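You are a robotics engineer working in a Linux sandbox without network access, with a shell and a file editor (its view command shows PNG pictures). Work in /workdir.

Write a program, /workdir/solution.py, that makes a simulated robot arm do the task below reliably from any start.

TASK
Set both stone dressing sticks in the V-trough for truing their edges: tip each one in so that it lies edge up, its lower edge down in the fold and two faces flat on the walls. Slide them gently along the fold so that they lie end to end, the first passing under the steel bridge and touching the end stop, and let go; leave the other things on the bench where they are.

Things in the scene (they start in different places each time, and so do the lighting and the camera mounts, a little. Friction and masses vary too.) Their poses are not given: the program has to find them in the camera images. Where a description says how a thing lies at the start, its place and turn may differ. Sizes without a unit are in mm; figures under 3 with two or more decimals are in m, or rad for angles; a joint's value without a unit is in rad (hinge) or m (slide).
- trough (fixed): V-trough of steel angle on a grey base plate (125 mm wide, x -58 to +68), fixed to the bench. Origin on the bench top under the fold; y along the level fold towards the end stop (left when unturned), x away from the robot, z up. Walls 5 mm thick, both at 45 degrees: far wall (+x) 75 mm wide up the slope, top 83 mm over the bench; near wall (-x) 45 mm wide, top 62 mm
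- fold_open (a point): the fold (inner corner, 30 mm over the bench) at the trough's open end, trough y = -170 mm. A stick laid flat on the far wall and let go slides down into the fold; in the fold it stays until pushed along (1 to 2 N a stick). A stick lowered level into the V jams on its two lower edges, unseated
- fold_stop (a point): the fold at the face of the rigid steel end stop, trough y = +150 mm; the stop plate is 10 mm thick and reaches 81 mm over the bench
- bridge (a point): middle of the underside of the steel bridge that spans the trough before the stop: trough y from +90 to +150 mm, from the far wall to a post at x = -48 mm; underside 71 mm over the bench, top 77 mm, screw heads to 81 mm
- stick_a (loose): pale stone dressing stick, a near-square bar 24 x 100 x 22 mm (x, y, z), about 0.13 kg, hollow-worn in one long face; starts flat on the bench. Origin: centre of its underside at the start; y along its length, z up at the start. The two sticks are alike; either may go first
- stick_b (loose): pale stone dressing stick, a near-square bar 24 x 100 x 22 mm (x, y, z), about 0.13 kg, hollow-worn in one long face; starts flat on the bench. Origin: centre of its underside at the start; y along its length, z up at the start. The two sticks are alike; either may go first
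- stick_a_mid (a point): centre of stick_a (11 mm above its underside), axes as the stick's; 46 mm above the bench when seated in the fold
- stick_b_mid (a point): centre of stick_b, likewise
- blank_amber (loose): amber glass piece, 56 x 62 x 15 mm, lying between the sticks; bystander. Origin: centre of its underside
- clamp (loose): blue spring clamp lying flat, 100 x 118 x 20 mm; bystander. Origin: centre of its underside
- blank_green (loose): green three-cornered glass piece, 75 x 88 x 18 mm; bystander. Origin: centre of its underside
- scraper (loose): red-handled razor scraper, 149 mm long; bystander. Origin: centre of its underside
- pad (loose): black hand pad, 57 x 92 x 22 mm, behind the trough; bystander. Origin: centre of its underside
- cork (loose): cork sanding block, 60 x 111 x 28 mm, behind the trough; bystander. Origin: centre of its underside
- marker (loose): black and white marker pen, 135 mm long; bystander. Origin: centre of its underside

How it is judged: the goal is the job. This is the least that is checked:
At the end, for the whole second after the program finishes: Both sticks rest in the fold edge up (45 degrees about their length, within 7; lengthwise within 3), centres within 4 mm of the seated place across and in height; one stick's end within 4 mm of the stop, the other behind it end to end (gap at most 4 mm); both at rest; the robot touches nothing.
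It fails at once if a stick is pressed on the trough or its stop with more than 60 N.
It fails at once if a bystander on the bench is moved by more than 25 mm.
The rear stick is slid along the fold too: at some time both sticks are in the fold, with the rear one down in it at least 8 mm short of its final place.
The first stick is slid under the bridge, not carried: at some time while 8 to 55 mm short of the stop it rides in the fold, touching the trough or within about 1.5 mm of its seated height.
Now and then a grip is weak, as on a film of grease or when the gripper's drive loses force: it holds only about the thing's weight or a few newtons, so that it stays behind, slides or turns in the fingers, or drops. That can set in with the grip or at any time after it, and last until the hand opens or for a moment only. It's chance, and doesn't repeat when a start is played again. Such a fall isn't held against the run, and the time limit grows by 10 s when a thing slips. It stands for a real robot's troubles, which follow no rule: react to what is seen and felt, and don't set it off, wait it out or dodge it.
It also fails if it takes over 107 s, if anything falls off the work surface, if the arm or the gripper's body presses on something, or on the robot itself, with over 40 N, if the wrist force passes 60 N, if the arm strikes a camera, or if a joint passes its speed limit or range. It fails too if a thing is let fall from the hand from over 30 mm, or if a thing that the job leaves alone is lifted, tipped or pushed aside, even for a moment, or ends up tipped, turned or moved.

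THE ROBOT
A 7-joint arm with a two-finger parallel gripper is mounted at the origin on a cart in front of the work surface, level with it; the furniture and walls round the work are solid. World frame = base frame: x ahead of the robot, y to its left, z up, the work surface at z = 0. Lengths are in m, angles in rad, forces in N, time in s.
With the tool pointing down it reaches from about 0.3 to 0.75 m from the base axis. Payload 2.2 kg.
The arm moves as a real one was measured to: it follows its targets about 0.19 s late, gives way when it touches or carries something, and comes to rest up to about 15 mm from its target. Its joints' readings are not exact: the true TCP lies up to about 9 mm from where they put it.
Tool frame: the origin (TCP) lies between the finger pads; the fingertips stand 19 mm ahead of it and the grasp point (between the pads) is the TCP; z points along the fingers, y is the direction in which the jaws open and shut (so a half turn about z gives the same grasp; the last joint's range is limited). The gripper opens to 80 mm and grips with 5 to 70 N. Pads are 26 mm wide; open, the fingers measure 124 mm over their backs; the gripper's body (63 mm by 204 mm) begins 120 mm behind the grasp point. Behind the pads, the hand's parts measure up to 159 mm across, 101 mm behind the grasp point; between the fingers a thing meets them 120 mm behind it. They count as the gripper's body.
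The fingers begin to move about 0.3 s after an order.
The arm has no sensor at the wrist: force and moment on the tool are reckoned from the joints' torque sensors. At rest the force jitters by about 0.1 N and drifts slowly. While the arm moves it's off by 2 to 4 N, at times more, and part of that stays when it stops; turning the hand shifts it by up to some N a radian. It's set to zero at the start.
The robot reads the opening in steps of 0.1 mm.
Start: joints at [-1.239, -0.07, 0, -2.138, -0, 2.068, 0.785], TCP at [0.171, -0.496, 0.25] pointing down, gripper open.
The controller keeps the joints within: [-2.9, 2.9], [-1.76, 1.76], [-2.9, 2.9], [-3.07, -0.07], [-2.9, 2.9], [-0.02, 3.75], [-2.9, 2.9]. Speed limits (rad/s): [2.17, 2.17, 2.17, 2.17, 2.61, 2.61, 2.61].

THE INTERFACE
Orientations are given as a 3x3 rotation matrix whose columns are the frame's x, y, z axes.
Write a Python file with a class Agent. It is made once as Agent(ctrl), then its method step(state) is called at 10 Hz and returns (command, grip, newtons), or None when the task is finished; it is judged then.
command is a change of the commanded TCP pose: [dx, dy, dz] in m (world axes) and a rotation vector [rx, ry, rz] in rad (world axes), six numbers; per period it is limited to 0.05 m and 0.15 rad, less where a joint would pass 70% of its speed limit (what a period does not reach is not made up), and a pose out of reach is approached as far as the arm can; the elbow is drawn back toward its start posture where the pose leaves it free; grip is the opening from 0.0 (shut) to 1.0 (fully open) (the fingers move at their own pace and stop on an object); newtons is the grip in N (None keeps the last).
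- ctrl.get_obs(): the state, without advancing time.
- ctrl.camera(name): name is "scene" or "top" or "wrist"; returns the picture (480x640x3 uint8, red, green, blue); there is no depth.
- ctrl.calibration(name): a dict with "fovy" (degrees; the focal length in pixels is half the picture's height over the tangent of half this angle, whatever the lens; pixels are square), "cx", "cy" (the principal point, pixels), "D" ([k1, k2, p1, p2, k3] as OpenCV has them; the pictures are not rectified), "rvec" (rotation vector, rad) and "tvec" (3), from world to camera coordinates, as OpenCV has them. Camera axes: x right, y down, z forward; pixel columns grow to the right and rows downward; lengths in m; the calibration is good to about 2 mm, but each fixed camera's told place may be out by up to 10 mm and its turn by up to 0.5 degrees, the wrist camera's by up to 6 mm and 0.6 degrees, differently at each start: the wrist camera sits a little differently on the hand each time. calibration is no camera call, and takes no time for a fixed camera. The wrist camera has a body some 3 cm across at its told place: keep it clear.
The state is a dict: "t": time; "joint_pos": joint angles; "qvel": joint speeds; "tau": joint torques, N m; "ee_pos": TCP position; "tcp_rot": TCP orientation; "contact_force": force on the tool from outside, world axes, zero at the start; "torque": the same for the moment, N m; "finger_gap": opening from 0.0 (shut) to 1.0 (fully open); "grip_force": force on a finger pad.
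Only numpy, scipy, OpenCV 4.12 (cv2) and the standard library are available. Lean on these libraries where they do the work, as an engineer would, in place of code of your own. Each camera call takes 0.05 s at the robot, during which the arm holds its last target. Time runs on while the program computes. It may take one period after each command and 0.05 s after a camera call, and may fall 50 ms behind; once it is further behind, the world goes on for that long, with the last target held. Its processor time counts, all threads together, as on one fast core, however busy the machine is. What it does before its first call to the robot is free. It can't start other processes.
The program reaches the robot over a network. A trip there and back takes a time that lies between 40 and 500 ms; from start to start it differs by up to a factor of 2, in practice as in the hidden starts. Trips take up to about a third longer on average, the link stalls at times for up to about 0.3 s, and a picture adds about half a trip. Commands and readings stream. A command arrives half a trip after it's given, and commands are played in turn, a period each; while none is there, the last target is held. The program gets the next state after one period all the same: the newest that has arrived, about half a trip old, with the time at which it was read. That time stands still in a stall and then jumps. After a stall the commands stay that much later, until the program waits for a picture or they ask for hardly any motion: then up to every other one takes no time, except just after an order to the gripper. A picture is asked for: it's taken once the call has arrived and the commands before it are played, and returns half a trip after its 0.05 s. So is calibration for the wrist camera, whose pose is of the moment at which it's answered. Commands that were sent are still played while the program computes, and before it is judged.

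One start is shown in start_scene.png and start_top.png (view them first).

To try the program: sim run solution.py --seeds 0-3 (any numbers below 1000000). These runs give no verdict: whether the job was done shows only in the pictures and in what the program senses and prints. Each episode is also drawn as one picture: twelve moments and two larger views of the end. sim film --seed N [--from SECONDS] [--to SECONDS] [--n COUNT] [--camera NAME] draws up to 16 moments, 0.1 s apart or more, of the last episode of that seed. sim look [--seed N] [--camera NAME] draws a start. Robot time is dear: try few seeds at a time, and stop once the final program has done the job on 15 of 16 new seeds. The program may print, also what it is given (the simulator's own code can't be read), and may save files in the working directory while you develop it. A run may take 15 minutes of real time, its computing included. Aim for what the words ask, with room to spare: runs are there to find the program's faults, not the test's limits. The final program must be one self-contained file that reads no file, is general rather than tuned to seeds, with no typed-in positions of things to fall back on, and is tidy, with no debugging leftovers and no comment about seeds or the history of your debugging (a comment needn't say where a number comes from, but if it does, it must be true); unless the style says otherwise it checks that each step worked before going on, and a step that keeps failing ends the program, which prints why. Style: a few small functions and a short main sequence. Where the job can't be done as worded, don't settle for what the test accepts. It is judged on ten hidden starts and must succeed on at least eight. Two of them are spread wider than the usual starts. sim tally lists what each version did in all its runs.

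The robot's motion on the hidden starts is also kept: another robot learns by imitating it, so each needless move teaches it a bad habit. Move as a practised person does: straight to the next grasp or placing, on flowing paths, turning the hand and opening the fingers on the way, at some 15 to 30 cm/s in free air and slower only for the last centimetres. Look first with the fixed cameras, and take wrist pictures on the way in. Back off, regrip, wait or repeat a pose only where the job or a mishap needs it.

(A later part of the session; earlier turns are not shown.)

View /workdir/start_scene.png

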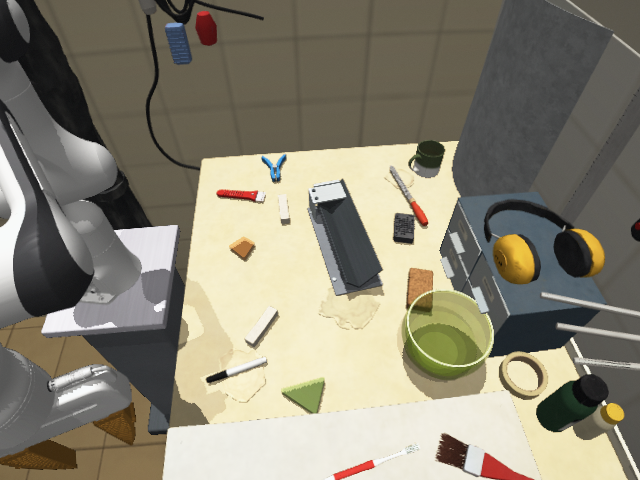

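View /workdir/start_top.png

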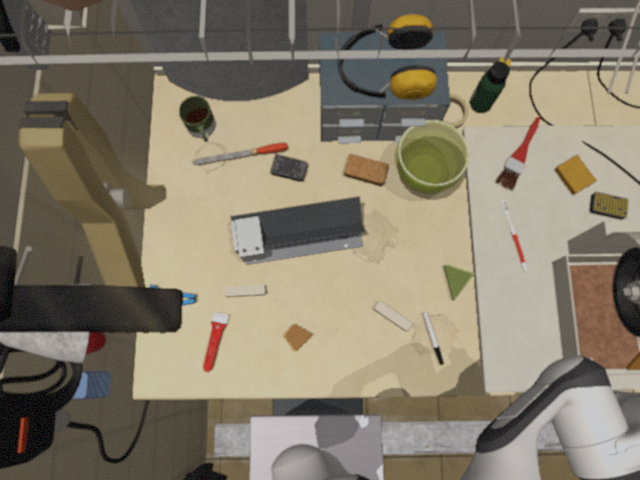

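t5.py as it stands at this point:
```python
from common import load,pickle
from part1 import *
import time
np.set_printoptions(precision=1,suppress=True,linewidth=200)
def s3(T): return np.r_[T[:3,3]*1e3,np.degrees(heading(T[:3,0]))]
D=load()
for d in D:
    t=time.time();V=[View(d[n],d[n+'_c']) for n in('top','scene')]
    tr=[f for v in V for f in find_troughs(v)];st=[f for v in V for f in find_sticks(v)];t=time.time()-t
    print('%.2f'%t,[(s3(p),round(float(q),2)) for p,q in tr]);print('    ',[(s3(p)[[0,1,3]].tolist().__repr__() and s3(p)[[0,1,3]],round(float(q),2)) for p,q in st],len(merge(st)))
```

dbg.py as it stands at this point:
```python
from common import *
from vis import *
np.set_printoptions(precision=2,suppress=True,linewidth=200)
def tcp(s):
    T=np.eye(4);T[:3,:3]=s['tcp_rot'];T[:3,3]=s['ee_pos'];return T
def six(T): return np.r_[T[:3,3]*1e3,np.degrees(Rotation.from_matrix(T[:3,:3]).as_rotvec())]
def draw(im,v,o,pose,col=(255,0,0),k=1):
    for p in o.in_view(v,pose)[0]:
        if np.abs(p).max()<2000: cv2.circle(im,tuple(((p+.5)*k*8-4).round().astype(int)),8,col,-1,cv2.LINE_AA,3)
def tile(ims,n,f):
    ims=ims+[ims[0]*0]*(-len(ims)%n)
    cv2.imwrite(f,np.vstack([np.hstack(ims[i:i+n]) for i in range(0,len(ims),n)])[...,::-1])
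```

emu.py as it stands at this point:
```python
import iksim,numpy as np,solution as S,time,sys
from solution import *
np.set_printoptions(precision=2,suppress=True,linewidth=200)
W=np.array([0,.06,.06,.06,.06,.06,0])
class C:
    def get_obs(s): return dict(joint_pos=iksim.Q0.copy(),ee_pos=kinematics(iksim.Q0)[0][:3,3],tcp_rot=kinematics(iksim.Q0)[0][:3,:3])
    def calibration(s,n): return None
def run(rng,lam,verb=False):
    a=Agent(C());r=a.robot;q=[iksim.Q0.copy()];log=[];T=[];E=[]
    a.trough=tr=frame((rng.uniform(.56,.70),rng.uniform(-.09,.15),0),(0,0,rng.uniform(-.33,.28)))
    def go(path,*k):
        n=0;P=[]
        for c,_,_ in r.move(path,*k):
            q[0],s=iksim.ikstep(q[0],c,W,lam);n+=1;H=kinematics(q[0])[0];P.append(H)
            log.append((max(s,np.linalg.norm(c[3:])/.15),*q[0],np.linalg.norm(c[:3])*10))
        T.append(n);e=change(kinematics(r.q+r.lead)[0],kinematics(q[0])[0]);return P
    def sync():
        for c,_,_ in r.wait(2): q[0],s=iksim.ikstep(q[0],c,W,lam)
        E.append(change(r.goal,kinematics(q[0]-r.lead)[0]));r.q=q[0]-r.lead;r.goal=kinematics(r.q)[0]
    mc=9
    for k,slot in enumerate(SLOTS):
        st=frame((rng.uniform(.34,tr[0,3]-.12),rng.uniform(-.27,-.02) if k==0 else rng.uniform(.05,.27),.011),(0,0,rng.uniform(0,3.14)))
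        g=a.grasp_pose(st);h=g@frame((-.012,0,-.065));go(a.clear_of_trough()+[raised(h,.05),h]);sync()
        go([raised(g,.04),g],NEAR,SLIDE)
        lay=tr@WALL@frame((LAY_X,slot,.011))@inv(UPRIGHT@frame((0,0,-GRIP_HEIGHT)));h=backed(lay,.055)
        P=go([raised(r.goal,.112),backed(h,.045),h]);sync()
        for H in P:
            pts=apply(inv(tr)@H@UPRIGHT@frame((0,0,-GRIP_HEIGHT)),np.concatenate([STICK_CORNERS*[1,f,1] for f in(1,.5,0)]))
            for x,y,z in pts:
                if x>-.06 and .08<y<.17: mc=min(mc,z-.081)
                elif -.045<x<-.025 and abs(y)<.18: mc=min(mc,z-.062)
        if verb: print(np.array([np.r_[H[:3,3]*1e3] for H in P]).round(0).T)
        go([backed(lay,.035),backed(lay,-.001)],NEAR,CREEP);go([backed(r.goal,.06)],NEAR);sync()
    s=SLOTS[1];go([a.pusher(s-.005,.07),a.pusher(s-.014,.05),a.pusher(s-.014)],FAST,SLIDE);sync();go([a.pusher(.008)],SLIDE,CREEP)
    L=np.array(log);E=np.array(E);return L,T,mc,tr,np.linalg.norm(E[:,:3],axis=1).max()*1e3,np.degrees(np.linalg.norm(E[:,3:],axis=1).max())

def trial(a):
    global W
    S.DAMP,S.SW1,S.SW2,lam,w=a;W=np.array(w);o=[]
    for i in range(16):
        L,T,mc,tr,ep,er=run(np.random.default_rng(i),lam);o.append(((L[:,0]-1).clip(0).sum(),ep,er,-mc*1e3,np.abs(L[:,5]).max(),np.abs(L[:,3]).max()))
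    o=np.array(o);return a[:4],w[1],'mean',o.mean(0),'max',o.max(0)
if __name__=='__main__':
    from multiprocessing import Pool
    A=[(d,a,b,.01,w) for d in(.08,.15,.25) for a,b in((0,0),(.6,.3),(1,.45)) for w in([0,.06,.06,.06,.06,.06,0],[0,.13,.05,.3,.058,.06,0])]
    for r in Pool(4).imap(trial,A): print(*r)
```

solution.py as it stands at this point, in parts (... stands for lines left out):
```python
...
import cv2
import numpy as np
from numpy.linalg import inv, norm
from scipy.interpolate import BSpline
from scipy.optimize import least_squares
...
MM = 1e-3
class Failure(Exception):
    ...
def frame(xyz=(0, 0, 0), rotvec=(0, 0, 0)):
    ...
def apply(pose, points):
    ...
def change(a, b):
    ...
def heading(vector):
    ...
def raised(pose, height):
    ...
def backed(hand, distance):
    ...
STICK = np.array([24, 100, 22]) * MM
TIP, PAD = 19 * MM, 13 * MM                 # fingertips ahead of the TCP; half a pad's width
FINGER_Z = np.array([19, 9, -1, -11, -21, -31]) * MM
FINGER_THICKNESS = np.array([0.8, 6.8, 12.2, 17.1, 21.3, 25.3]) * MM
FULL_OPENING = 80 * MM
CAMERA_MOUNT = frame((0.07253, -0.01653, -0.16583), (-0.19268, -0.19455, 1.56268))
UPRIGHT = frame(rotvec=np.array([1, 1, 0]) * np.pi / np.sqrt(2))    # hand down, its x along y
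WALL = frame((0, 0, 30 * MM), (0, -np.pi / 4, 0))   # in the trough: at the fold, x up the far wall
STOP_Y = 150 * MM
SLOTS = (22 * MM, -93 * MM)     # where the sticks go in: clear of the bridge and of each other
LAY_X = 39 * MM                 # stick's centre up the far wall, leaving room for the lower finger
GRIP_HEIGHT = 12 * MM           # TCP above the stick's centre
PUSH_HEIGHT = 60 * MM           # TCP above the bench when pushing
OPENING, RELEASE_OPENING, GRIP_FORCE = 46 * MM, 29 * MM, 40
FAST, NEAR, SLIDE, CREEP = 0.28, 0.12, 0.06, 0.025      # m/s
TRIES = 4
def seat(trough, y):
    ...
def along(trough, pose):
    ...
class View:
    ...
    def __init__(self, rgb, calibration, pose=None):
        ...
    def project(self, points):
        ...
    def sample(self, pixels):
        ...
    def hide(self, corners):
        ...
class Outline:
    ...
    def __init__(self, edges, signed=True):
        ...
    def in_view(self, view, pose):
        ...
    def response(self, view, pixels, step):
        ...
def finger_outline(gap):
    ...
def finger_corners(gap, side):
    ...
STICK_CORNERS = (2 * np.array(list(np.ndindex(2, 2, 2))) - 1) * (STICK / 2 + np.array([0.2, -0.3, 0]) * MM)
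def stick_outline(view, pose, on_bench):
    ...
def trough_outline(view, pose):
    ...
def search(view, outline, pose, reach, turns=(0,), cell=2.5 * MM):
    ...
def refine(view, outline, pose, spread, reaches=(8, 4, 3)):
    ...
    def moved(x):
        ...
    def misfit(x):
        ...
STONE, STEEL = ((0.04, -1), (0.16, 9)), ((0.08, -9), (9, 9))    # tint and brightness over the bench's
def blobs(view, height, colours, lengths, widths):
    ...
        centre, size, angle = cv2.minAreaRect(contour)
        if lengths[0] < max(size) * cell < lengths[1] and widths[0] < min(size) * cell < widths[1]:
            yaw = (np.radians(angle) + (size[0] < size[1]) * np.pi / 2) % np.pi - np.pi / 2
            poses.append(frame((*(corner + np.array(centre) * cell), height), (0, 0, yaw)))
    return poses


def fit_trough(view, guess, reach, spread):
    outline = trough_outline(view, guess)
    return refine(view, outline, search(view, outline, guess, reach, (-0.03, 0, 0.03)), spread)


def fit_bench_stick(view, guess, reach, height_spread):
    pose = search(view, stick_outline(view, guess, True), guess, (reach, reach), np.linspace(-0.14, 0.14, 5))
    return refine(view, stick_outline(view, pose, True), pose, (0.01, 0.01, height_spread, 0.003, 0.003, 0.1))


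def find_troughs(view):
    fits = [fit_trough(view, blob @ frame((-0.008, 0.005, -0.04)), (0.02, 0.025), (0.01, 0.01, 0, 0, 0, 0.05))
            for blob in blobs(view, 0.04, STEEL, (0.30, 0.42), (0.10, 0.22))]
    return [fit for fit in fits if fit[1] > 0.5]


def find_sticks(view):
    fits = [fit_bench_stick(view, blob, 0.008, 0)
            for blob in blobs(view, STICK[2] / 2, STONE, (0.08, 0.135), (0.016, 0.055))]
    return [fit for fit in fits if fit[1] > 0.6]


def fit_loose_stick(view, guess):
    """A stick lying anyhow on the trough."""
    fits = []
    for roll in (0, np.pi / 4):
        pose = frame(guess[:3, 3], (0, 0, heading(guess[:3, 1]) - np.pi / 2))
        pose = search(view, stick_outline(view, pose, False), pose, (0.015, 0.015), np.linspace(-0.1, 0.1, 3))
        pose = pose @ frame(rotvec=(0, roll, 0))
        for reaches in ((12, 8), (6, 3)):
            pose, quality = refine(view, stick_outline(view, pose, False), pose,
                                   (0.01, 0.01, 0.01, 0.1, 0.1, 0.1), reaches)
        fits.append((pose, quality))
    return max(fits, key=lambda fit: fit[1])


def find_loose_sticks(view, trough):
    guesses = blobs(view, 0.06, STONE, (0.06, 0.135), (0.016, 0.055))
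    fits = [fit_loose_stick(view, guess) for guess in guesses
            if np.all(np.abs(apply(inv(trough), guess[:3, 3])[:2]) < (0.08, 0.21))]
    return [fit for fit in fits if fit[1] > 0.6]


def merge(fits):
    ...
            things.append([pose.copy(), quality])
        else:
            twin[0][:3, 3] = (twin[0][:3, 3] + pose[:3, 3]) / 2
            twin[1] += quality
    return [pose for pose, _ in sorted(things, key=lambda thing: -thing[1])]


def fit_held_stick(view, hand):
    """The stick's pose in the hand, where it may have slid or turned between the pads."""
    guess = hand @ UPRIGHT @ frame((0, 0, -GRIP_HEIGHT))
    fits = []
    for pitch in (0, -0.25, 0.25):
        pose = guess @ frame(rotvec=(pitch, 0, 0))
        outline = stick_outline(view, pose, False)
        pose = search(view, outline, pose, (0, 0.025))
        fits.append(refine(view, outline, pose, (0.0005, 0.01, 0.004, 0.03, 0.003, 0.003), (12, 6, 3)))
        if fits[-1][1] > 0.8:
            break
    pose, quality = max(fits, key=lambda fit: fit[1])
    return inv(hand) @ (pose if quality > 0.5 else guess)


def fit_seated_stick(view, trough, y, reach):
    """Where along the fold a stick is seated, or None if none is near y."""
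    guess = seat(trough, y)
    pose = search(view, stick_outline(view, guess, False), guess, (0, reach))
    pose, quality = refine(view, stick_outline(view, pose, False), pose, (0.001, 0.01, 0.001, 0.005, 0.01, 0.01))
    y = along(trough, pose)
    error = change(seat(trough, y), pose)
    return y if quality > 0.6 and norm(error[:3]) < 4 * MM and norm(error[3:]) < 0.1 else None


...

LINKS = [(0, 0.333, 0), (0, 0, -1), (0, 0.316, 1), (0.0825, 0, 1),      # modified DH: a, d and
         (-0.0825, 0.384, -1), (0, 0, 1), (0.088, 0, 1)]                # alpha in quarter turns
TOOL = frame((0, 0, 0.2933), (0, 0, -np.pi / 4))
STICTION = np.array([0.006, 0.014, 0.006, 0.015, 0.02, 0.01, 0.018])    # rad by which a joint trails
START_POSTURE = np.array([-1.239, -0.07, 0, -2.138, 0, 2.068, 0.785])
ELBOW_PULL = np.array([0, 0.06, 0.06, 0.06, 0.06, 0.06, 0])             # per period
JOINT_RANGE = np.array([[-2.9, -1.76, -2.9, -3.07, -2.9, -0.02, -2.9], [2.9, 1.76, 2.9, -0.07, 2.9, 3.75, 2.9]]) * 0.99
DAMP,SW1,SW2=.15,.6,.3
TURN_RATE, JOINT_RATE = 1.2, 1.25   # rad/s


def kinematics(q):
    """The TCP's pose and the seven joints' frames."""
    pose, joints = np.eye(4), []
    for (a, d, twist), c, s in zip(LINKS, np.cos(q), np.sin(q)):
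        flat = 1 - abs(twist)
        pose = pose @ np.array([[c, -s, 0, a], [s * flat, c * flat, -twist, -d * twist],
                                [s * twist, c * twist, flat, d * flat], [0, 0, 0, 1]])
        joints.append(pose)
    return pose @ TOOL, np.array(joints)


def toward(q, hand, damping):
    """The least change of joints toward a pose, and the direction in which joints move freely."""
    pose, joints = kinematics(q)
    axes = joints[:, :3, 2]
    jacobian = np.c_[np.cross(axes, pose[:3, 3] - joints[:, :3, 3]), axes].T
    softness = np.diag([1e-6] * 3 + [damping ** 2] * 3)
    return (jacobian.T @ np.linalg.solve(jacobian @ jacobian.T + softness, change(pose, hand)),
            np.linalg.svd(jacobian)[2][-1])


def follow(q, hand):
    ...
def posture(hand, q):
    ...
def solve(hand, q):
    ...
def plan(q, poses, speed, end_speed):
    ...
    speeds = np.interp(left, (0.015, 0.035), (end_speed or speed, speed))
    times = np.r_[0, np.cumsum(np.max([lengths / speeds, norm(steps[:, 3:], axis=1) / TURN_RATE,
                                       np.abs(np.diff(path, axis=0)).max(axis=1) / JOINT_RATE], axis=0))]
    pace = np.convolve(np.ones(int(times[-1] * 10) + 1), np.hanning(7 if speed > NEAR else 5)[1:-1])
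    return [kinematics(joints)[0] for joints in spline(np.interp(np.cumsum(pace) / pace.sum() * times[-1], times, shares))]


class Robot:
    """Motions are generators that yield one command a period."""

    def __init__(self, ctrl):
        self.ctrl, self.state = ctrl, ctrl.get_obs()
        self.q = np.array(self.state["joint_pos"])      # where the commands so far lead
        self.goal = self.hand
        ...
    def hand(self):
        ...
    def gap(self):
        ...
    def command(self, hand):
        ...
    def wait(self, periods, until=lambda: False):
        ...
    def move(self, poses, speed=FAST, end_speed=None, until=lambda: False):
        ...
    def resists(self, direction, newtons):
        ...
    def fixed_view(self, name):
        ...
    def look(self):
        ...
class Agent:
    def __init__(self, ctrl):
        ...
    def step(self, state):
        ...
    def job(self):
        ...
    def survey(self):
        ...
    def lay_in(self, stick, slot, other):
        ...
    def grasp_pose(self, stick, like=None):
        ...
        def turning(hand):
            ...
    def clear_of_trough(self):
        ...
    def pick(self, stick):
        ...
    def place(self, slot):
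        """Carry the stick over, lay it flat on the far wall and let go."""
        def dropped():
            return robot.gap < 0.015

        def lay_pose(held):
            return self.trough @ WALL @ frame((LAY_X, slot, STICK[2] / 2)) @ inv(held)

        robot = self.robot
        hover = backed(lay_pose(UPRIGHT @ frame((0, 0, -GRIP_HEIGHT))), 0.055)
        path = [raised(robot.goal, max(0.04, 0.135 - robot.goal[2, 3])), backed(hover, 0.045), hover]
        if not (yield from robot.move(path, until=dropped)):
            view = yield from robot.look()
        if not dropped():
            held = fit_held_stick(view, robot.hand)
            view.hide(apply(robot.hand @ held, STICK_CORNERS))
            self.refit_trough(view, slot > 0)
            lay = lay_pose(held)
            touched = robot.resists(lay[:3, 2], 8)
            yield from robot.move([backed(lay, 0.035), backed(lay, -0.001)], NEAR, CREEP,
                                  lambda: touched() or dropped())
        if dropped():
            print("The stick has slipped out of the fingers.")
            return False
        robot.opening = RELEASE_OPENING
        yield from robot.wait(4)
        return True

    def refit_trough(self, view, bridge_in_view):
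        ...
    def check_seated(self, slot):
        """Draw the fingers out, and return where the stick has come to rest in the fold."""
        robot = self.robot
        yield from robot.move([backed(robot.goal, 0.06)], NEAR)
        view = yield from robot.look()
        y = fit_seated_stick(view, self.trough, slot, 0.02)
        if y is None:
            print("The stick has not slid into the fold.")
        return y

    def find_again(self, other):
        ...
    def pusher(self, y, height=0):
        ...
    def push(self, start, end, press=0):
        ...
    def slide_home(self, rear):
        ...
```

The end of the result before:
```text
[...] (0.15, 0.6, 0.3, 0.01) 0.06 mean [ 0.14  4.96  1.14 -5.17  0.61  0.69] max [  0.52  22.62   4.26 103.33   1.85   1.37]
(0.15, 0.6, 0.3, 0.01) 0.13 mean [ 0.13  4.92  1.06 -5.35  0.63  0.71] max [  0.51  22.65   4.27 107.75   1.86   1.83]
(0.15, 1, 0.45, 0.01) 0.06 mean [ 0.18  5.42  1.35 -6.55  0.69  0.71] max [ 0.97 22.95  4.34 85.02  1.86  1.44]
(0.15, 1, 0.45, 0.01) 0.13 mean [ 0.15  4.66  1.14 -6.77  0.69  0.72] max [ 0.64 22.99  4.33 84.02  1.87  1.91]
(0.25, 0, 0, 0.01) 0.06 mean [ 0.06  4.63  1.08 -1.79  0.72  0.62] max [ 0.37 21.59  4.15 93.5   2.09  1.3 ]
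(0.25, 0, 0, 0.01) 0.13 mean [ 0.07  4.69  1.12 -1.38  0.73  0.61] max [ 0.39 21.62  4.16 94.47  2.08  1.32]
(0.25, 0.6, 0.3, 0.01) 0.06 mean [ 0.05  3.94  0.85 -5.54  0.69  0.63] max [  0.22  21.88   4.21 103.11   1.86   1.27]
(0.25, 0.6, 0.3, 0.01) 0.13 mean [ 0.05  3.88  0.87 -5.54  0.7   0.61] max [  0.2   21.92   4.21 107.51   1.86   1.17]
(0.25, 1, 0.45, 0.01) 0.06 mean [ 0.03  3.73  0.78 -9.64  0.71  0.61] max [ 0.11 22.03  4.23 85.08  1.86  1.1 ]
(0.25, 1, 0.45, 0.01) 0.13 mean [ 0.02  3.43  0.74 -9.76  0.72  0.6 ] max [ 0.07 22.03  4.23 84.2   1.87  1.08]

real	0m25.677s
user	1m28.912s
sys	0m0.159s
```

```bash
cd /workdir; export OMP_NUM_THREADS=1; cat > e3.py <<'E'
from emu import *
S.DAMP,S.SW1,S.SW2=.25,1,.45
op=S.plan
def pl(q,poses,*a):
    k=[q]
    for p in poses: k.append(solve(p,k[-1]))
    if V: print(np.array(k),[norm(change(kinematics(a)[0],b)).round(4) for a,b in zip(k[1:],poses)])
    return op(q,poses,*a)
S.plan=pl
V=0
for i in range(16):
    L,T,mc,tr,ep,er=run(np.random.default_rng(i),.01);print(i,tr[:2,3],heading(tr[:3,0]).round(2),'%.0f %.1f %.1f'%(mc*1e3,ep,er),np.abs(L[:,5]).max().round(2),L[:,6].max().round(2),T)
V=1;run(np.random.default_rng(1),.01,True)
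E
python3 e3.py
```

```text
0 [ 0.65 -0.03] -0.31 34 0.4 0.1 0.82 3.72 [26, 10, 18, 13, 8, 22, 10, 24, 13, 8, 20, 27]
1 [0.63 0.14] -0.24 -85 0.8 0.3 1.86 3.63 [22, 10, 25, 13, 8, 19, 10, 20, 13, 8, 20, 27]
2 [ 0.6  -0.02] 0.17 23 8.1 1.6 0.87 3.72 [22, 10, 19, 13, 8, 16, 10, 20, 13, 8, 20, 27]
3 [ 0.57 -0.03] 0.16 14 18.5 3.8 0.97 3.72 [18, 10, 25, 13, 9, 16, 10, 20, 13, 8, 20, 27]
4 [0.69 0.03] 0.27 16 0.3 0.3 0.46 3.59 [22, 10, 25, 13, 8, 14, 10, 17, 13, 8, 21, 27]
5 [0.67 0.1 ] -0.02 28 0.4 0.2 0.39 3.66 [18, 10, 25, 13, 8, 15, 10, 16, 13, 8, 21, 27]
6 [ 0.64 -0.01] -0.1 36 0.2 0.1 0.45 3.73 [26, 10, 18, 13, 8, 15, 10, 17, 13, 8, 21, 27]
7 [0.65 0.13] 0.14 39 0.2 0.0 0.47 3.69 [25, 10, 22, 13, 8, 16, 10, 19, 13, 8, 21, 27]
8 [0.61 0.15] -0.14 19 2.5 0.6 1.07 3.72 [26, 10, 26, 13, 8, 15, 10, 17, 13, 8, 20, 27]
9 [ 0.68 -0.02] 0.04 8 1.0 0.3 0.34 3.64 [26, 10, 16, 13, 8, 15, 10, 21, 13, 8, 21, 27]
10 [ 0.69 -0.04] 0.18 -18 0.3 0.1 0.37 3.57 [32, 10, 18, 13, 8, 16, 10, 22, 13, 8, 21, 27]
11 [0.58 0.03] 0.04 7 22.0 4.2 0.44 3.72 [26, 10, 19, 13, 9, 15, 10, 18, 13, 8, 20, 27]
12 [0.6  0.14] -0.21 -43 3.2 0.6 1.3 3.72 [20, 10, 30, 13, 8, 18, 10, 17, 13, 8, 20, 27]
13 [0.68 0.12] 0.16 39 0.2 0.0 0.33 3.63 [27, 10, 23, 13, 8, 14, 10, 16, 13, 8, 21, 27]
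14 [ 0.68 -0.  ] 0.1 4 0.1 0.0 0.32 3.65 [25, 10, 20, 13, 8, 18, 10, 20, 13, 8, 21, 27]
15 [0.66 0.11] -0.12 32 1.5 0.4 0.95 3.69 [32, 10, 21, 13, 8, 19, 10, 21, 13, 8, 20, 27]
[[-1.24 -0.07  0.   -2.14  0.    2.07  0.79]
 [-0.75  0.08  0.39 -2.27 -0.04  2.35  0.69]
 [-0.75  0.18  0.38 -2.3  -0.11  2.47  0.74]] [np.float64(0.0), np.float64(0.0)]
[[-0.65  0.18  0.29 -2.3  -0.08  2.47  0.72]
 [-0.64  0.26  0.27 -2.26 -0.12  2.51  0.75]
 [-0.63  0.35  0.25 -2.26 -0.17  2.6   0.78]] [np.float64(0.0), np.float64(0.0)]
[[-0.55  0.34  0.18 -2.26 -0.12  2.6   0.74]
 [-0.6   0.12  0.23 -2.23 -0.04  2.34  0.69]
 [ 1.77  0.68 -1.14 -2.44  1.13  3.22 -0.82]
 [ 1.44  0.65 -0.86 -2.33  1.12  3.34 -0.9 ]] [np.float64(0.0), np.float64(0.0), np.float64(0.0)]
[[ 510.  513.  519.  525.  526.  524.  527.  531.  532.  534.  534.  534.  534.  535.  539.  551.  556.  575.  584.  587.  593.  598.  604.  613.  616.]
 [-195. -195. -183. -163. -134. -104.  -77.  -51.  -28.   -5.    8.   26.   41.   54.   65.   77.   89.  102.  114.  120.  131.  142.  153.  162.  174.]
 [  33.   46.   64.   78.   76.   59.   49.   41.   32.   22.   12.    4.   -3.   -7.   -5.   12.   20.   40.   55.   67.   82.   97.  111.  121.  119.]]
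[[ 0.75  0.27 -0.45 -2.26 -1.72  2.85  1.43]
 [ 0.73  0.34 -0.45 -2.21 -1.77  2.88  1.49]
 [ 0.69  0.46 -0.45 -2.1  -1.83  2.92  1.57]] [np.float64(0.0), np.float64(0.0)]
[[ 0.51  0.43 -0.25 -2.12 -1.84  2.85  1.52]
 [ 0.56  0.24 -0.26 -2.28 -1.74  2.8   1.42]] [np.float64(0.0)]
[[ 0.47  0.24 -0.17 -2.28 -1.75  2.78  1.41]
 [ 0.47 -0.02 -0.18 -2.39 -0.01  2.37  0.92]
 [ 0.47  0.08 -0.18 -2.43  0.02  2.51  0.9 ]] [np.float64(0.0), np.float64(0.0)]
[[ 0.33  0.08 -0.05 -2.43  0.01  2.51  0.91]
 [ 0.33  0.17 -0.05 -2.39  0.01  2.56  0.9 ]
 [ 0.33  0.26 -0.04 -2.39  0.02  2.65  0.9 ]] [np.float64(0.0), np.float64(0.0)]
[[ 0.31  0.26 -0.03 -2.39  0.02  2.65  0.9 ]
 [ 0.32  0.02 -0.04 -2.36  0.    2.37  0.91]
 [ 1.44  0.28 -1.01 -2.7   0.75  3.56 -0.82]
 [ 1.12  0.4  -0.79 -2.64  0.46  3.59 -0.57]] [np.float64(0.0), np.float64(0.0), np.float64(0.0)]
[[490. 493. 494. 486. 491. 495. 500. 500. 505. 512. 516. 523. 529. 536. 542. 547. 551. 559. 563. 567.]
 [144. 145. 146. 150. 159. 166. 170. 170. 168. 157. 155. 144. 130. 118. 107.  95.  83.  69.  61.  53.]
 [ 33.  46.  64.  81.  91.  94.  93.  79.  73.  71.  70.  71.  75.  83.  92.  98. 100. 102.  98.  95.]]
[[ 1.34  0.52 -1.12 -2.66 -0.02  3.57 -0.09]
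 [ 1.23  0.57 -1.04 -2.61 -0.04  3.59 -0.06]
 [ 1.08  0.66 -0.92 -2.52 -0.08  3.62 -0.01]] [np.float64(0.0), np.float64(0.0)]
[[ 0.99  0.6  -0.79 -2.52  0.1   3.62 -0.21]
 [ 1.29  0.45 -1.   -2.67  0.24  3.57 -0.34]] [np.float64(0.0)]
[[ 1.24  0.42 -0.93 -2.66  0.34  3.58 -0.44]
 [ 0.73  0.38 -0.81 -2.02  0.35  2.25 -0.81]
 [ 0.71  0.41 -0.79 -2.03  0.39  2.29 -0.85]
 [ 0.66  0.51 -0.73 -2.04  0.48  2.38 -0.91]] [np.float64(0.0), np.float64(0.0), np.float64(0.0)]
[[ 0.39  0.42 -0.44 -2.06  0.27  2.43 -0.77]
 [ 0.5   0.5  -0.39 -1.93  0.27  2.37 -0.58]] [np.float64(0.0)]
```

```bash
cd /workdir; export OMP_NUM_THREADS=1; python3 - <<'E'
s=open('part1.py').read()
a=s.index('def toward(');b=s.index('class Robot')
s=s[:a]+'''def toward(q, hand, damping, used=np.ones(7)):
    """The least change of the used joints toward a pose, and the joints' null direction."""
    pose, joints = kinematics(q)
    axes = joints[:, :3, 2]
    jacobian = np.c_[np.cross(axes, pose[:3, 3] - joints[:, :3, 3]), axes].T
    null, jacobian = np.linalg.svd(jacobian)[2][-1], jacobian * used
    softness = np.diag([1e-6] * 3 + [damping ** 2] * 3)
    return jacobian.T @ np.linalg.solve(jacobian @ jacobian.T + softness, change(pose, hand)), null


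def follow(q, hand):
    """The joints one period on, as the controller will choose them. The hand's turn, but not its
    place, gives way where the wrist is nearly straight or a joint nears the end of its range."""
    step, null = toward(q, hand, 0.25)
    wanted = q + step + null * (null @ (ELBOW_PULL * (START_POSTURE - q)))
    wanted += toward(wanted, hand, 0.25)[0]
    allowed = np.clip(wanted, *JOINT_RANGE)
    step = allowed + toward(allowed, hand, 0.25, allowed == wanted)[0] - q
    return q + step / max(1, np.abs(step).max() / 0.135)


def posture(hand, q):
    """Rough joints for a pose reached from q, with the wrist not flipped."""
    bearing = heading(backed(hand, 0.3)[:3, 3])
    swivel = SW1 * q[2] + SW2 * (bearing - q[0] - q[2])
    roll = (bearing - heading(hand[:3, 0]) + np.pi / 4 + np.pi) % (2 * np.pi) - np.pi
    return np.array([bearing - swivel, 0.2, swivel, -2.4, 0, 2.6 + 1.1 * np.arccos(min(1, -hand[2, 2])), roll])


def solve(hand, q):
    """Joints for a pose: those nearest q if the pose is near q's, else those nearest its posture."""
    if norm(change(kinematics(q)[0], hand) * [3, 3, 3, 1, 1, 1]) > 0.45:
        q = posture(hand, q)
    for _ in range(8):
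        q = q + toward(q, hand, 0.03)[0]
    return q


def plan(q, poses, speed, end_speed):
    """A pose for each period of a smooth path that rounds the poses and ends at the last, slowing
    to end_speed for its last 15 mm. The hand's attitude comes from interpolated joints, which
    keeps the wrist from flipping where tilting the hand stretches it straight."""
    def hand_at(share):
        knot = spline(share)
        hand = kinematics(knot[:7])[0]
        hand[:3, 3] = knot[7:]
        return hand

    knots = [np.r_[q, kinematics(q)[0][:3, 3]]]
    for pose in poses:
        knots.append(np.r_[solve(pose, knots[-1][:7]), pose[:3, 3]])
    degree = min(2, len(poses))
    spline = BSpline(np.r_[[0] * degree, np.linspace(0, 1, len(knots) - degree + 1), [1] * degree], knots, degree)
    shares = np.linspace(0, 1, 50)
    hands = [hand_at(share) for share in shares]
    steps = np.array([change(a, b) for a, b in zip(hands, hands[1:])])
    lengths = norm(steps[:, :3], axis=1)
    speeds = np.interp(np.cumsum(lengths[::-1])[::-1], (0.015, 0.035), (end_speed or speed, speed))
    swings = np.abs(np.diff(spline(shares)[:, :7], axis=0)).max(axis=1)
    times = np.cumsum([0, *np.max([lengths / speeds, norm(steps[:, 3:], axis=1) / TURN_RATE,
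                                   swings / JOINT_RATE], axis=0)])
    pace = np.convolve(np.ones(int(times[-1] * 10) + 1), np.hanning(7 if speed > NEAR else 5)[1:-1])
    return [hand_at(share) for share in np.interp(np.cumsum(pace) / pace.sum() * times[-1], times, shares)]


'''+s[b:]
s=s.replace("JOINT_RANGE = np.array([[-2.9, -1.76, -2.9, -3.07, -2.9, -0.02, -2.9], [2.9, 1.76, 2.9, -0.07, 2.9, 3.75, 2.9]]) * 0.99","JOINT_RANGE = np.array([[-2.8, -1.7, -2.8, -3.0, -2.8, 0.1, -2.8], [2.8, 1.7, 2.8, -0.15, 2.8, 3.67, 2.8]])")
open('part1.py','w').write(s)
s=open('part2.py').read()
s=s.replace("hover = backed(lay_pose(UPRIGHT @ frame((0, 0, -GRIP_HEIGHT))), 0.055)","hover = frame((-0.02, 0, 0.05)) @ lay_pose(UPRIGHT @ frame((0, 0, -GRIP_HEIGHT)))")
s=s.replace("backed(hover, 0.045), hover]","frame((-0.02, 0, 0.035)) @ hover, hover]").replace("[backed(lay, 0.035), backed(lay, -0.001)]","[frame((-0.01, 0, 0.028)) @ lay, backed(lay, -0.001)]")
s=s.replace("robot.move([backed(robot.goal, 0.06)], NEAR)","robot.move([backed(robot.goal, 0.04), raised(backed(robot.goal, 0.045), 0.025)], NEAR)")
open('part2.py','w').write(s)
s=open('emu.py').read()
s=s.replace("h=backed(lay,.055)","h=frame((-0.02, 0, 0.05))@lay").replace("backed(h,.045)","frame((-0.02, 0, 0.035))@h").replace("backed(lay,.035)","frame((-0.01, 0, 0.028)) @ lay").replace("[backed(r.goal,.06)]","[backed(r.goal, 0.04), raised(backed(r.goal, 0.045), 0.025)]")
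s=s.replace("change(r.goal,kinematics(q[0]-r.lead)[0])","change(r.goal,kinematics(q[0]-r.lead)[0])").replace("for d in(.08,.15,.25) for a,b in((0,0),(.6,.3),(1,.45))","for d in(.25,) for a,b in((0,0),(0,.2),(.6,.3),(1,.2),(1,.45))").replace("range(16)","range(30)").replace("tr[0,3]-.12","tr[0,3]-.15")
open('emu.py','w').write(s)
E
cat part1.py part2.py > solution.py; python3 emu.py; python3 e3.py | head -16
```

```text
(0.25, 0, 0, 0.01) 0.06 mean [  0.2    6.     2.33 -49.51   0.8    0.54] max [  1.65  36.36  13.19 -20.8    2.07   2.06]
(0.25, 0, 0, 0.01) 0.13 mean [  0.31   7.15   2.65 -49.46   0.81   0.53] max [  2.07  39.09  13.26 -20.68   2.07   2.08]
(0.25, 0, 0.2, 0.01) 0.06 mean [  0.16   3.14   1.52 -51.21   0.76   0.52] max [  2.38  26.09  13.62 -25.66   2.07   2.02]
(0.25, 0, 0.2, 0.01) 0.13 mean [  0.27   4.11   1.8  -50.87   0.77   0.5 ] max [  2.93  29.43  13.71 -25.68   2.07   2.03]
(0.25, 0.6, 0.3, 0.01) 0.06 mean [  0.14   1.9    0.81 -52.46   0.76   0.51] max [  2.02  13.23   3.26 -26.02   1.89   1.36]
(0.25, 0.6, 0.3, 0.01) 0.13 mean [  0.11   1.57   0.73 -52.7    0.77   0.48] max [  1.55   9.     2.58 -26.08   1.9    1.22]
(0.25, 1, 0.2, 0.01) 0.06 mean [  0.19   2.49   1.02 -52.07   0.8    0.54] max [  2.61  17.84   6.98 -26.24   1.89   1.09]
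(0.25, 1, 0.2, 0.01) 0.13 mean [  0.18   2.53   1.01 -52.41   0.81   0.51] max [  2.6   17.77   6.95 -26.33   1.9    1.08]
(0.25, 1, 0.45, 0.01) 0.06 mean [  0.1    1.46   0.69 -52.84   0.8    0.53] max [  1.32  14.67   4.02 -39.35   1.9    1.16]
(0.25, 1, 0.45, 0.01) 0.13 mean [  0.08   1.33   0.6  -53.24   0.81   0.5 ] max [  1.17  13.26   3.71 -43.52   1.9    1.15]
0 [ 0.65 -0.03] -0.31 55 0.3 0.0 0.89 3.68 [26, 10, 18, 13, 8, 22, 10, 24, 13, 8, 20, 27]
1 [0.63 0.14] -0.24 44 0.3 0.3 1.9 3.68 [21, 10, 24, 13, 8, 18, 10, 22, 13, 8, 20, 27]
2 [ 0.6  -0.02] 0.17 52 1.9 0.4 1.02 3.69 [21, 10, 19, 13, 8, 15, 10, 18, 13, 8, 20, 27]
3 [ 0.57 -0.03] 0.16 53 14.7 4.0 1.11 3.75 [18, 10, 25, 13, 8, 15, 10, 19, 14, 8, 20, 27]
4 [0.69 0.03] 0.27 44 6.1 1.3 0.43 3.59 [21, 10, 25, 13, 8, 14, 10, 17, 13, 8, 20, 27]
5 [0.67 0.1 ] -0.02 51 0.3 0.3 0.68 3.66 [18, 10, 24, 13, 8, 14, 10, 17, 13, 8, 20, 27]
6 [ 0.64 -0.01] -0.1 56 0.1 0.0 0.38 3.68 [24, 10, 18, 13, 8, 16, 10, 18, 13, 8, 20, 27]
7 [0.65 0.13] 0.14 57 0.2 0.0 0.43 3.68 [25, 10, 22, 13, 8, 16, 10, 20, 13, 8, 20, 27]
8 [0.61 0.15] -0.14 49 0.5 0.3 1.24 3.7 [24, 10, 26, 13, 8, 16, 10, 17, 13, 8, 20, 27]
9 [ 0.68 -0.02] 0.04 59 1.8 0.3 0.34 3.64 [26, 10, 16, 13, 8, 15, 10, 21, 13, 8, 20, 27]
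10 [ 0.69 -0.04] 0.18 56 0.4 0.6 1.38 3.58 [32, 10, 19, 13, 8, 16, 10, 22, 13, 8, 21, 27]
11 [0.58 0.03] 0.04 60 0.5 1.5 0.45 3.69 [26, 10, 20, 13, 8, 14, 10, 17, 13, 8, 20, 27]
12 [0.6  0.14] -0.21 46 3.9 2.0 1.39 3.72 [19, 10, 31, 13, 8, 18, 10, 17, 13, 8, 20, 27]
13 [0.68 0.12] 0.16 57 0.2 0.0 0.38 3.63 [27, 10, 24, 13, 8, 14, 10, 16, 13, 8, 20, 27]
14 [ 0.68 -0.  ] 0.1 49 0.9 0.2 0.71 3.65 [23, 10, 21, 13, 8, 18, 10, 20, 13, 8, 21, 27]
15 [0.66 0.11] -0.12 56 1.4 0.3 1.06 3.68 [32, 10, 21, 13, 8, 19, 10, 21, 13, 8, 20, 27]
```

```bash
cd /workdir; export OMP_NUM_THREADS=1; python3 - <<'E'
s=open('solution.py').read()
s=s.replace("DAMP,SW1,SW2=.15,.6,.3\n","").replace("SW1 * q[2] + SW2 *","q[2] + 0.45 *")
s=s.replace('''    pose = search(view, stick_outline(view, guess, True), guess, (reach, reach), np.linspace(-0.14, 0.14, 5))
    return refine(view, stick_outline(view, pose, True), pose, (0.01, 0.01, height_spread, 0.003, 0.003, 0.1))
''','''    pose = search(view, stick_outline(view, guess, True), guess, (reach, reach), np.linspace(-0.21, 0.21, 7))
    return refine(view, stick_outline(view, pose, True), pose, (0.01, 0.01, height_spread, 0.003, 0.003, 0.1),
                  (8, 4, 3) if height_spread else (3, 2))
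''')
open('solution.py','w').write(s)
E
rm part1.py part2.py; sed -i 's/from part1/from solution/' t5.py; python3 t5.py | sed 's/array//g' | sed -n '10p;12p;18p'
cat > dev.py <<'E'
import sys,os,pickle,time; sys.path.insert(0,'/workdir')
import numpy as np, cv2, solution as S
from solution import *
np.set_printoptions(precision=1,suppress=True,linewidth=200)
REC=dict(log=[],pics=[],fits=[]); A=[None]
def six(T): return np.r_[T[:3,3]*1e3,np.degrees(cv2.Rodrigues(T[:3,:3])[0].ravel())]
def say(*a): print('%.1f'%A[0].robot.state['t'],*a)
oi=S.View.__init__
def vi(s,rgb,c,pose=None):
    oi(s,rgb,c,pose); s.id=len(REC['pics']); REC['pics'].append([rgb,c,s.pose,A[0].robot.state,[]])
S.View.__init__=vi
orf=S.refine
def rf(v,o,p,*a,**k):
    r=orf(v,o,p,*a,**k); REC['pics'][v.id][4].append((o.in_view(v,r[0])[0],r[1],r[0])); REC['pics'][v.id][2]=v.pose; return r
S.refine=rf
def wrap(n,f):
    o=getattr(S,n)
    def w(*a):
        r=o(*a); f(r,*a); return r
    setattr(S,n,w)
wrap('fit_bench_stick',lambda r,v,g,re,h: h and say('stick',six(r[0]),'d',change(g,r[0])[:3]*1e3,'q%.2f'%r[1]))
wrap('fit_trough',lambda r,v,g,re,sp: sp[2] and say('trough',six(r[0]),'d',change(g,r[0])[:3]*1e3,'q%.2f'%r[1]))
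wrap('fit_held_stick',lambda r,v,h: say('held',six(UPRIGHT@r),'q%.2f'%REC['pics'][v.id][4][-1][1]))
wrap('fit_seated_stick',lambda r,v,t,y,re: say('seated',r and round(r*1e3,1),six(inv(seat(t,y))@REC['pics'][v.id][4][-1][2]),'q%.2f'%REC['pics'][v.id][4][-1][1]))
wrap('fit_loose_stick',lambda r,v,g: say('loose',six(inv(A[0].trough)@r[0]),'q%.2f'%r[1]))
ol=S.Robot.look
def look(s):
    g=s.goal; v=yield from ol(s); e=change(g,s.hand); say('look err',e[:3]*1e3,np.degrees(e[3:]),'q',s.q*57.3,'v%.3f'%np.abs(s.state['qvel']).max()); return v
S.Robot.look=look
class Agent(S.Agent):
    def __init__(s,c): A[0]=s; super().__init__(c); s.lo=None; s.due=[]
    def hook(s,r): return r
    def step(s,st):
        try: r=super().step(st)
        except Exception:
            import traceback; print(traceback.format_exc()); r=None
        R=s.robot; REC['log'].append((st,R.goal.copy(),R.q.copy(),R.opening,s.trough))
        if r is None:
            k='%d_%d'%(s.trough[0,3]*1e3,s.trough[1,3]*1e3) if s.trough is not None else 'x'
            f='/workdir/d/r_%s.pkl'%k; pickle.dump(REC,open(f,'wb')); print(f)
            return None
        return s.hook(r)
E
cat > rv.py <<'E'
from dbg import *
import solution as S,sys
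R=pickle.load(open(sys.argv[1],'rb'));ims=[]
for rgb,c,pose,st,fits in R['pics'][2:]:
    im=cv2.undistort(rgb,K(c),c['D'])
    for px,q,_ in fits:
        for p in px:
            if np.abs(p).max()<2000: cv2.circle(im,tuple((p*8).round().astype(int)),10,(255,0,0) if q<.6 else (0,255,255),-1,cv2.LINE_AA,3)
    cv2.putText(im,'%.1f'%st['t'],(5,25),0,.8,(255,0,255),2);ims.append(im)
tile(ims,3 if len(ims)<=9 else 4,sys.argv[2])
if len(sys.argv)>3:
  for i,(s,g,q,o,tr) in enumerate(R['log']):
    e=S.change(g,tcp(s));print(i,'%.2f'%s['t'],(g[:3,3]*1e3).round(),(e[:3]*1e3).round(1),np.degrees(e[3:]).round(1),s['contact_force'].round(1),'%.0f %.1f %.0f'%(o*1e3,s['finger_gap']*80,s['grip_force']))
E
sim run dev.py --seeds 3-4
```

```text
     [(([498.7,  67.6,  75.6]), 1.0), (([497.8, -88.8, -13.8]), 1.0), (([496.3,  66.8,  73.8]), 1.0), (([499.8, -88.2, -11.6]), 1.0)] 2
     [(([426. , 101.1,  55.8]), 1.0), (([488.6, -72.9,  55.3]), 1.0), (([423.7, 102. ,  53.4]), 1.0), (([488.7, -72.1,  53.2]), 0.99)] 2
     [(([430.9, 234.9,  62.4]), 0.82), (([ 470.2, -139.2,  -68.7]), 1.0), (([438.1, 230.8,  61.7]), 1.0), (([ 480. , -131.4,  -59.1]), 0.93)] 2
seed 3: ran (31.75 s, 0.82 s of it while the program computed)
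  peaks (forces smoothed over 0.04 s; joint_speed as a share of its limit): {'wrist_N': 13.67, 'joint_speed': 0.5}
  printed:
    4.9 look err [-1.3 -0.  -2.3] [0.1 0.1 0.3] q [ -29.2    3.4   12.4 -141.2   -1.2  144.3  -58.9] v0.037
    4.9 stick [ 464.2 -126.9   11.6    0.     0.    -1.6] d [ 4.4 -2.5  0.6] q1.00
    9.4 look err [ -9.8  -2.8 -14.7] [0.6 2.8 0.5] q [  22.8   19.     4.9 -140.5   59.9  209.3  -73.1] v0.124
    9.4 held [ -0.5   6.4 -13.5  -2.3   0.    0.2] q1.00
    9.4 trough [593.9  84.7  10.8  -0.4  -0.   -7.8] d [-12.7   2.4  10.8] q0.57
    12.6 look err [13.6 -0.3 18.4] [ 0.5 -2.8 -1.2] q [  39.8   11.8  -14.3 -148.5   44.3  210.2  -58. ] v0.035
    12.6 seated None [ 0.7 -1.1 -0.2 -0.   0.  -0.1] q0.12
    The stick has not slid into the fold.
    14.9 look err [-2.1  1.6 -4.8] [ 0.2 -0.   0.9] q [  26.4   12.3  -20.2 -115.8    5.6  127.3  -35.2] v0.080
    14.9 loose [19.2  8.5 41.5  0.3 51.8 -2.2] q0.96
    14.9 seated None [ 3.2  0.2 -2.2 -0.1 -0.   0. ] q0.35
    16.4 look err [-11.3  -3.4 -13. ] [-0.4  2.2 -0.7] q [  20.5   20.4  -14.2 -111.1    6.1  128.6  -31.3] v0.049
    16.4 loose [19.2 10.9 41.3 -0.6 50.7 -2.1] q0.93
    The grip missed (opening 12.2 mm).
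    20.1 look err [21.   4.4 30.2] [ 0.5 -3.4  1. ] q [  10.8   14.2   -4.9 -107.5    1.7  125.1  -31.5] v0.013
    20.1 loose [15.9 15.3 39.  -1.  53.7 -2.1] q1.00
    20.1 seated None [-0.4  0.3  0.6  0.1  0.   0.3] q0.43
    21.6 look err [-18.4  -2.6 -31.3] [-0.3  3.6 -0.5] q [  10.7   21.4   -2.9 -112.     1.7  129.8  -28.5] v0.004
    21.6 loose [18.5 14.  40.8  1.4 52.  -1.4] q0.91
    The grip missed (opening 7.6 mm).
    25.2 look err [20.2 -2.2 30.5] [ 0.3 -3.6 -0.1] q [   7.6   14.1   -1.4 -107.6    0.3  125.4  -29.2] v0.020
    25.2 loose [17.  14.5 40.2 -0.3 55.2 -2.1] q1.00
    25.2 seated None [-0.1  0.4 -0.4  0.1  0.   0. ] q0.38
    26.7 look err [-19.4   7.2 -31.7] [-0.4  3.6  0.7] q [   9.1   21.5   -0.3 -111.6    0.3  129.5  -27.5] v0.011
    26.7 loose [18.6 16.1 40.4  0.3 48.9 -1.9] q0.90
    The grip missed (opening 9.1 mm).
    30.2 look err [21.1 -9.  29.3] [ 0.4 -3.6 -1.1] q [   6.2   14.2   -0.9 -107.7    0.3  125.5  -28.9] v0.006
    30.2 loose [17.8 14.  41.  -0.3 54.4 -2.3] q1.00
    30.2 seated None [ 0.7  0.2 -0.4 -0.  -0.1 -0.1] q0.37
    Giving up: a stick could not be seated in the fold.
    /workdir/d/r_593_84.pkl
seed 4: ran (78.28 s, 0.98 s of it while the program computed)
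  peaks (forces smoothed over 0.04 s; joint_speed as a share of its limit): {'wrist_N': 21.46, 'joint_speed': 0.65}
  printed:
    5.4 look err [ 0.2 -1.  -0.4] [ 0.2 -0.1 -0.2] q [ -30.4    4.    22.2 -140.3   -2.2  144.1   73.3] v0.024
    5.4 stick [505.9 -81.4  11.3   0.1  -0.1  55.5] d [17.1 -8.9  0.3] q1.00
    The stick has slipped out of the fingers.
    10.6 look err [ 5.8 -2.9  7.7] [-0.6 -1.7  0.3] q [ -17.2   -5.2    7.  -135.7    0.4  132.3   21.6] v0.004
    13.1 look err [-19.    3.  -20.6] [1.4 2.8 0.4] q [ -14.4    7.2    5.2 -138.6    0.4  142.9   68.1] v0.001
    13.1 stick [505.6 -78.   10.9  -0.1   0.   57.2] d [ 3.7  4.6 -0.1] q0.95
    18.6 look err [ 4.1 -0.8  2.2] [ 4.9  3.2 -1.5] q [  14.5   17.9   -0.5 -137.3   41.5  199.4  -63.1] v0.052
    18.6 held [ -0.7 -12.  -14.4  -1.3   0.    0.3] q0.86
    18.6 trough [674.8  14.2  -3.5  -0.1  -0.   -8.4] d [25.9 -4.7 -3.5] q0.74
    22.4 look err [ 3.3 -4.8  3.2] [-0.7 -1.1 -0.2] q [  28.6   21.2  -16.  -138.5   26.9  204.7  -50.2] v0.001
    22.4 seated None [ 2.1 22.5 -0.4 -0.   0.1  0.2] q0.35
    The stick has not slid into the fold.
    25.2 look err [ 5.4  1.  10.1] [ 0.1 -1.6  0.7] q [ 17.9  23.  -18.9 -98.6   8.7 121.8 -41.9] v0.006
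    25.2 loose [-0.7 12.3 59.  -1.6 50.1 -1.4] q1.00
    25.2 seated 11.8 [ 1.5 -0.6  2.1 -0.1 -0.  -0.3] q0.76
    27.5 look err [-11.6  -3.1  -3.1] [-0.1  2.3 -0.2] q [  5.2  33.9 -11.  -99.6   7.5 130.5 -45.5] v0.017
    30.8 look err [19.   2.9 13.3] [-0.  -3.1  0.3] q [  0.6  28.2  -4.4 -97.2   2.7 128.4 -41.7] v0.006
    30.8 trough [661.2  -7.1  -3.1  -0.3   0.   -8.9] d [-13.7 -21.3   0.5] q0.73
    30.8 seated None [ 4.1 14.2  2.6 -0.1 -0.1  0.2] q0.88
    33.4 look err [-20.3  -0.4 -21.6] [-2.   2.6  0.2] q [   5.7    0.     7.6 -148.7   -2.4  145.7  -85.7] v0.003
    33.4 stick [442.2  94.7  11.4   0.   -0.1  57.4] d [17.3 -6.8  0.4] q1.00
    38.5 look err [-24.5  30.3   0.5] [-3.   7.3  7.3] q [  10.7   13.5  -22.8 -144.6  -25.4  197.1  -27.9] v0.024
    38.5 held [ -1.2  13.9 -20.8   1.8   0.1   0.2] q0.96
    38.5 trough [664.7  -7.5   1.3  -0.3   0.   -9. ] d [ 3.5 -0.4  4.4] q0.79
    42.1 look err [ 2.  -3.9  2.1] [ 0.5 -1.  -0.8] q [   2.4   14.9  -12.  -146.3   -0.4  206.9  -41.5] v0.016
    42.1 seated None [-0.4 -1.3  0.1 -0.1 -0.1  0. ] q0.29
    The stick has not slid into the fold.
    44.8 look err [1.3 1.5 1.4] [-0.3 -0.6  0.3] q [   2.9   19.3  -17.  -104.9    6.5  123.8  -50.9] v0.014
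    44.8 loose [  -4.9 -105.5   48.7   -2.3   20.3   -0.3] q0.96
    44.8 seated None [-3.   0.   3.7 -0.1  0.1  0.4] q0.79
    46.5 look err [-10.3  -1.1 -14.9] [0.3 2.1 0. ] q [  -1.2   26.5  -11.1 -102.     5.9  125.7  -50.9] v0.012
    46.5 loose [  -4.1 -104.2   49.1   -1.5   50.    -0.6] q0.94
    The grip missed (opening 13.9 mm).
    50.8 look err [17.6 -1.  29.8] [-0.5 -3.3  0.8] q [ -9.1  20.6  -3.3 -98.1   1.6 122.  -49.8] v0.002
    50.8 loose [  -6.6 -100.3   47.6   -1.6   52.1   -0.6] q0.98
    50.8 seated None [-4.4  0.1  5.4 -0.1  0.  -0.2] q0.90
    52.5 look err [-15.1   3.3 -31.2] [ 1.   3.4 -0.5] q [  -8.8   27.3   -1.8 -102.6    1.5  126.3  -47.1] v0.002
    52.5 loose [  -5.4 -104.6   47.5   -1.3   48.1   -0.6] q0.93
    57.2 look err [ 5.7 -4.9 11.4] [-0.1 -0.7 -0.4] q [  -5.4   17.4   -4.1 -142.3   -1.2  205.5  -43.2] v0.020
    57.2 held [  1.    1.5 -16.1  -2.3   0.   -0. ] q0.47
    57.2 trough [664.2  -7.5   3.   -0.4   0.   -8.3] d [-0.5  0.1  1.7] q0.61
    61.1 look err [2.8 6.6 2. ] [ 0.1 -0.9  0.3] q [ -16.    15.6    4.6 -145.7   -8.6  207.2  -40.9] v0.005
    61.1 seated None [-0.7  5.8  0.2 -0.1 -0.1 -0.1] q0.36
    The stick has not slid into the fold.
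    63.7 look err [-0.  -2.  -1.4] [-0.2 -0.4 -0.3] q [ -17.2   19.5    6.6 -104.    -2.8  123.7  -47.8] v0.013
    63.7 loose [ -3.1 -97.4  47.   -2.4  19.7  -1.1] q0.91
    63.7 seated -97.1 [-2.3  0.3  2.1 -0.2  0.2 -0. ] q0.89
    66.0 look err [-10.5   3.3  -9.3] [0.6 1.9 0.1] q [ -18.    32.5    2.8 -101.1   -2.4  131.6  -50.8] v0.000
    70.8 look err [20.4 -8.5 25.6] [-1.  -3.3 -0.4] q [ -8.6  25.3   1.2 -98.7  -1.8 127.5 -42.7] v0.007
    70.8 trough [663.   13.3  -3.5  -0.5  -0.1  -8.6] d [-1.1 20.7 -6.5] q0.98
    70.8 seated -19.7 [ -0.  -19.7  -0.7  -0.   -0.   -0. ] q0.95
    The sticks are 19.7 mm short.
    73.0 look err [-11.1   7.4   6.8] [0.7 2.  0. ] q [  -7.8   29.9    1.2 -103.7   -0.8  131.7  -42.6] v0.001
    76.6 look err [ 12.3 -10.4  -6.9] [-0.9 -2.  -0.4] q [  -5.7   27.2   -0.3 -101.6   -1.4  131.   -41. ] v0.009
    76.6 trough [659.1 -11.2   2.3  -0.6   0.   -8.6] d [ -3.9 -24.5   5.8] q0.81
    76.6 seated 6.7 [ 1.1  6.7  0.5  0.   0.  -0. ] q0.72
    Both sticks are seated end to end at the stop.
    /workdir/d/r_659_-11.pkl
seed 3 drawn, picture: /workdir/pics/film_16_3.png
seed 4 drawn, picture: /workdir/pics/film_16_4.png
2 run
```

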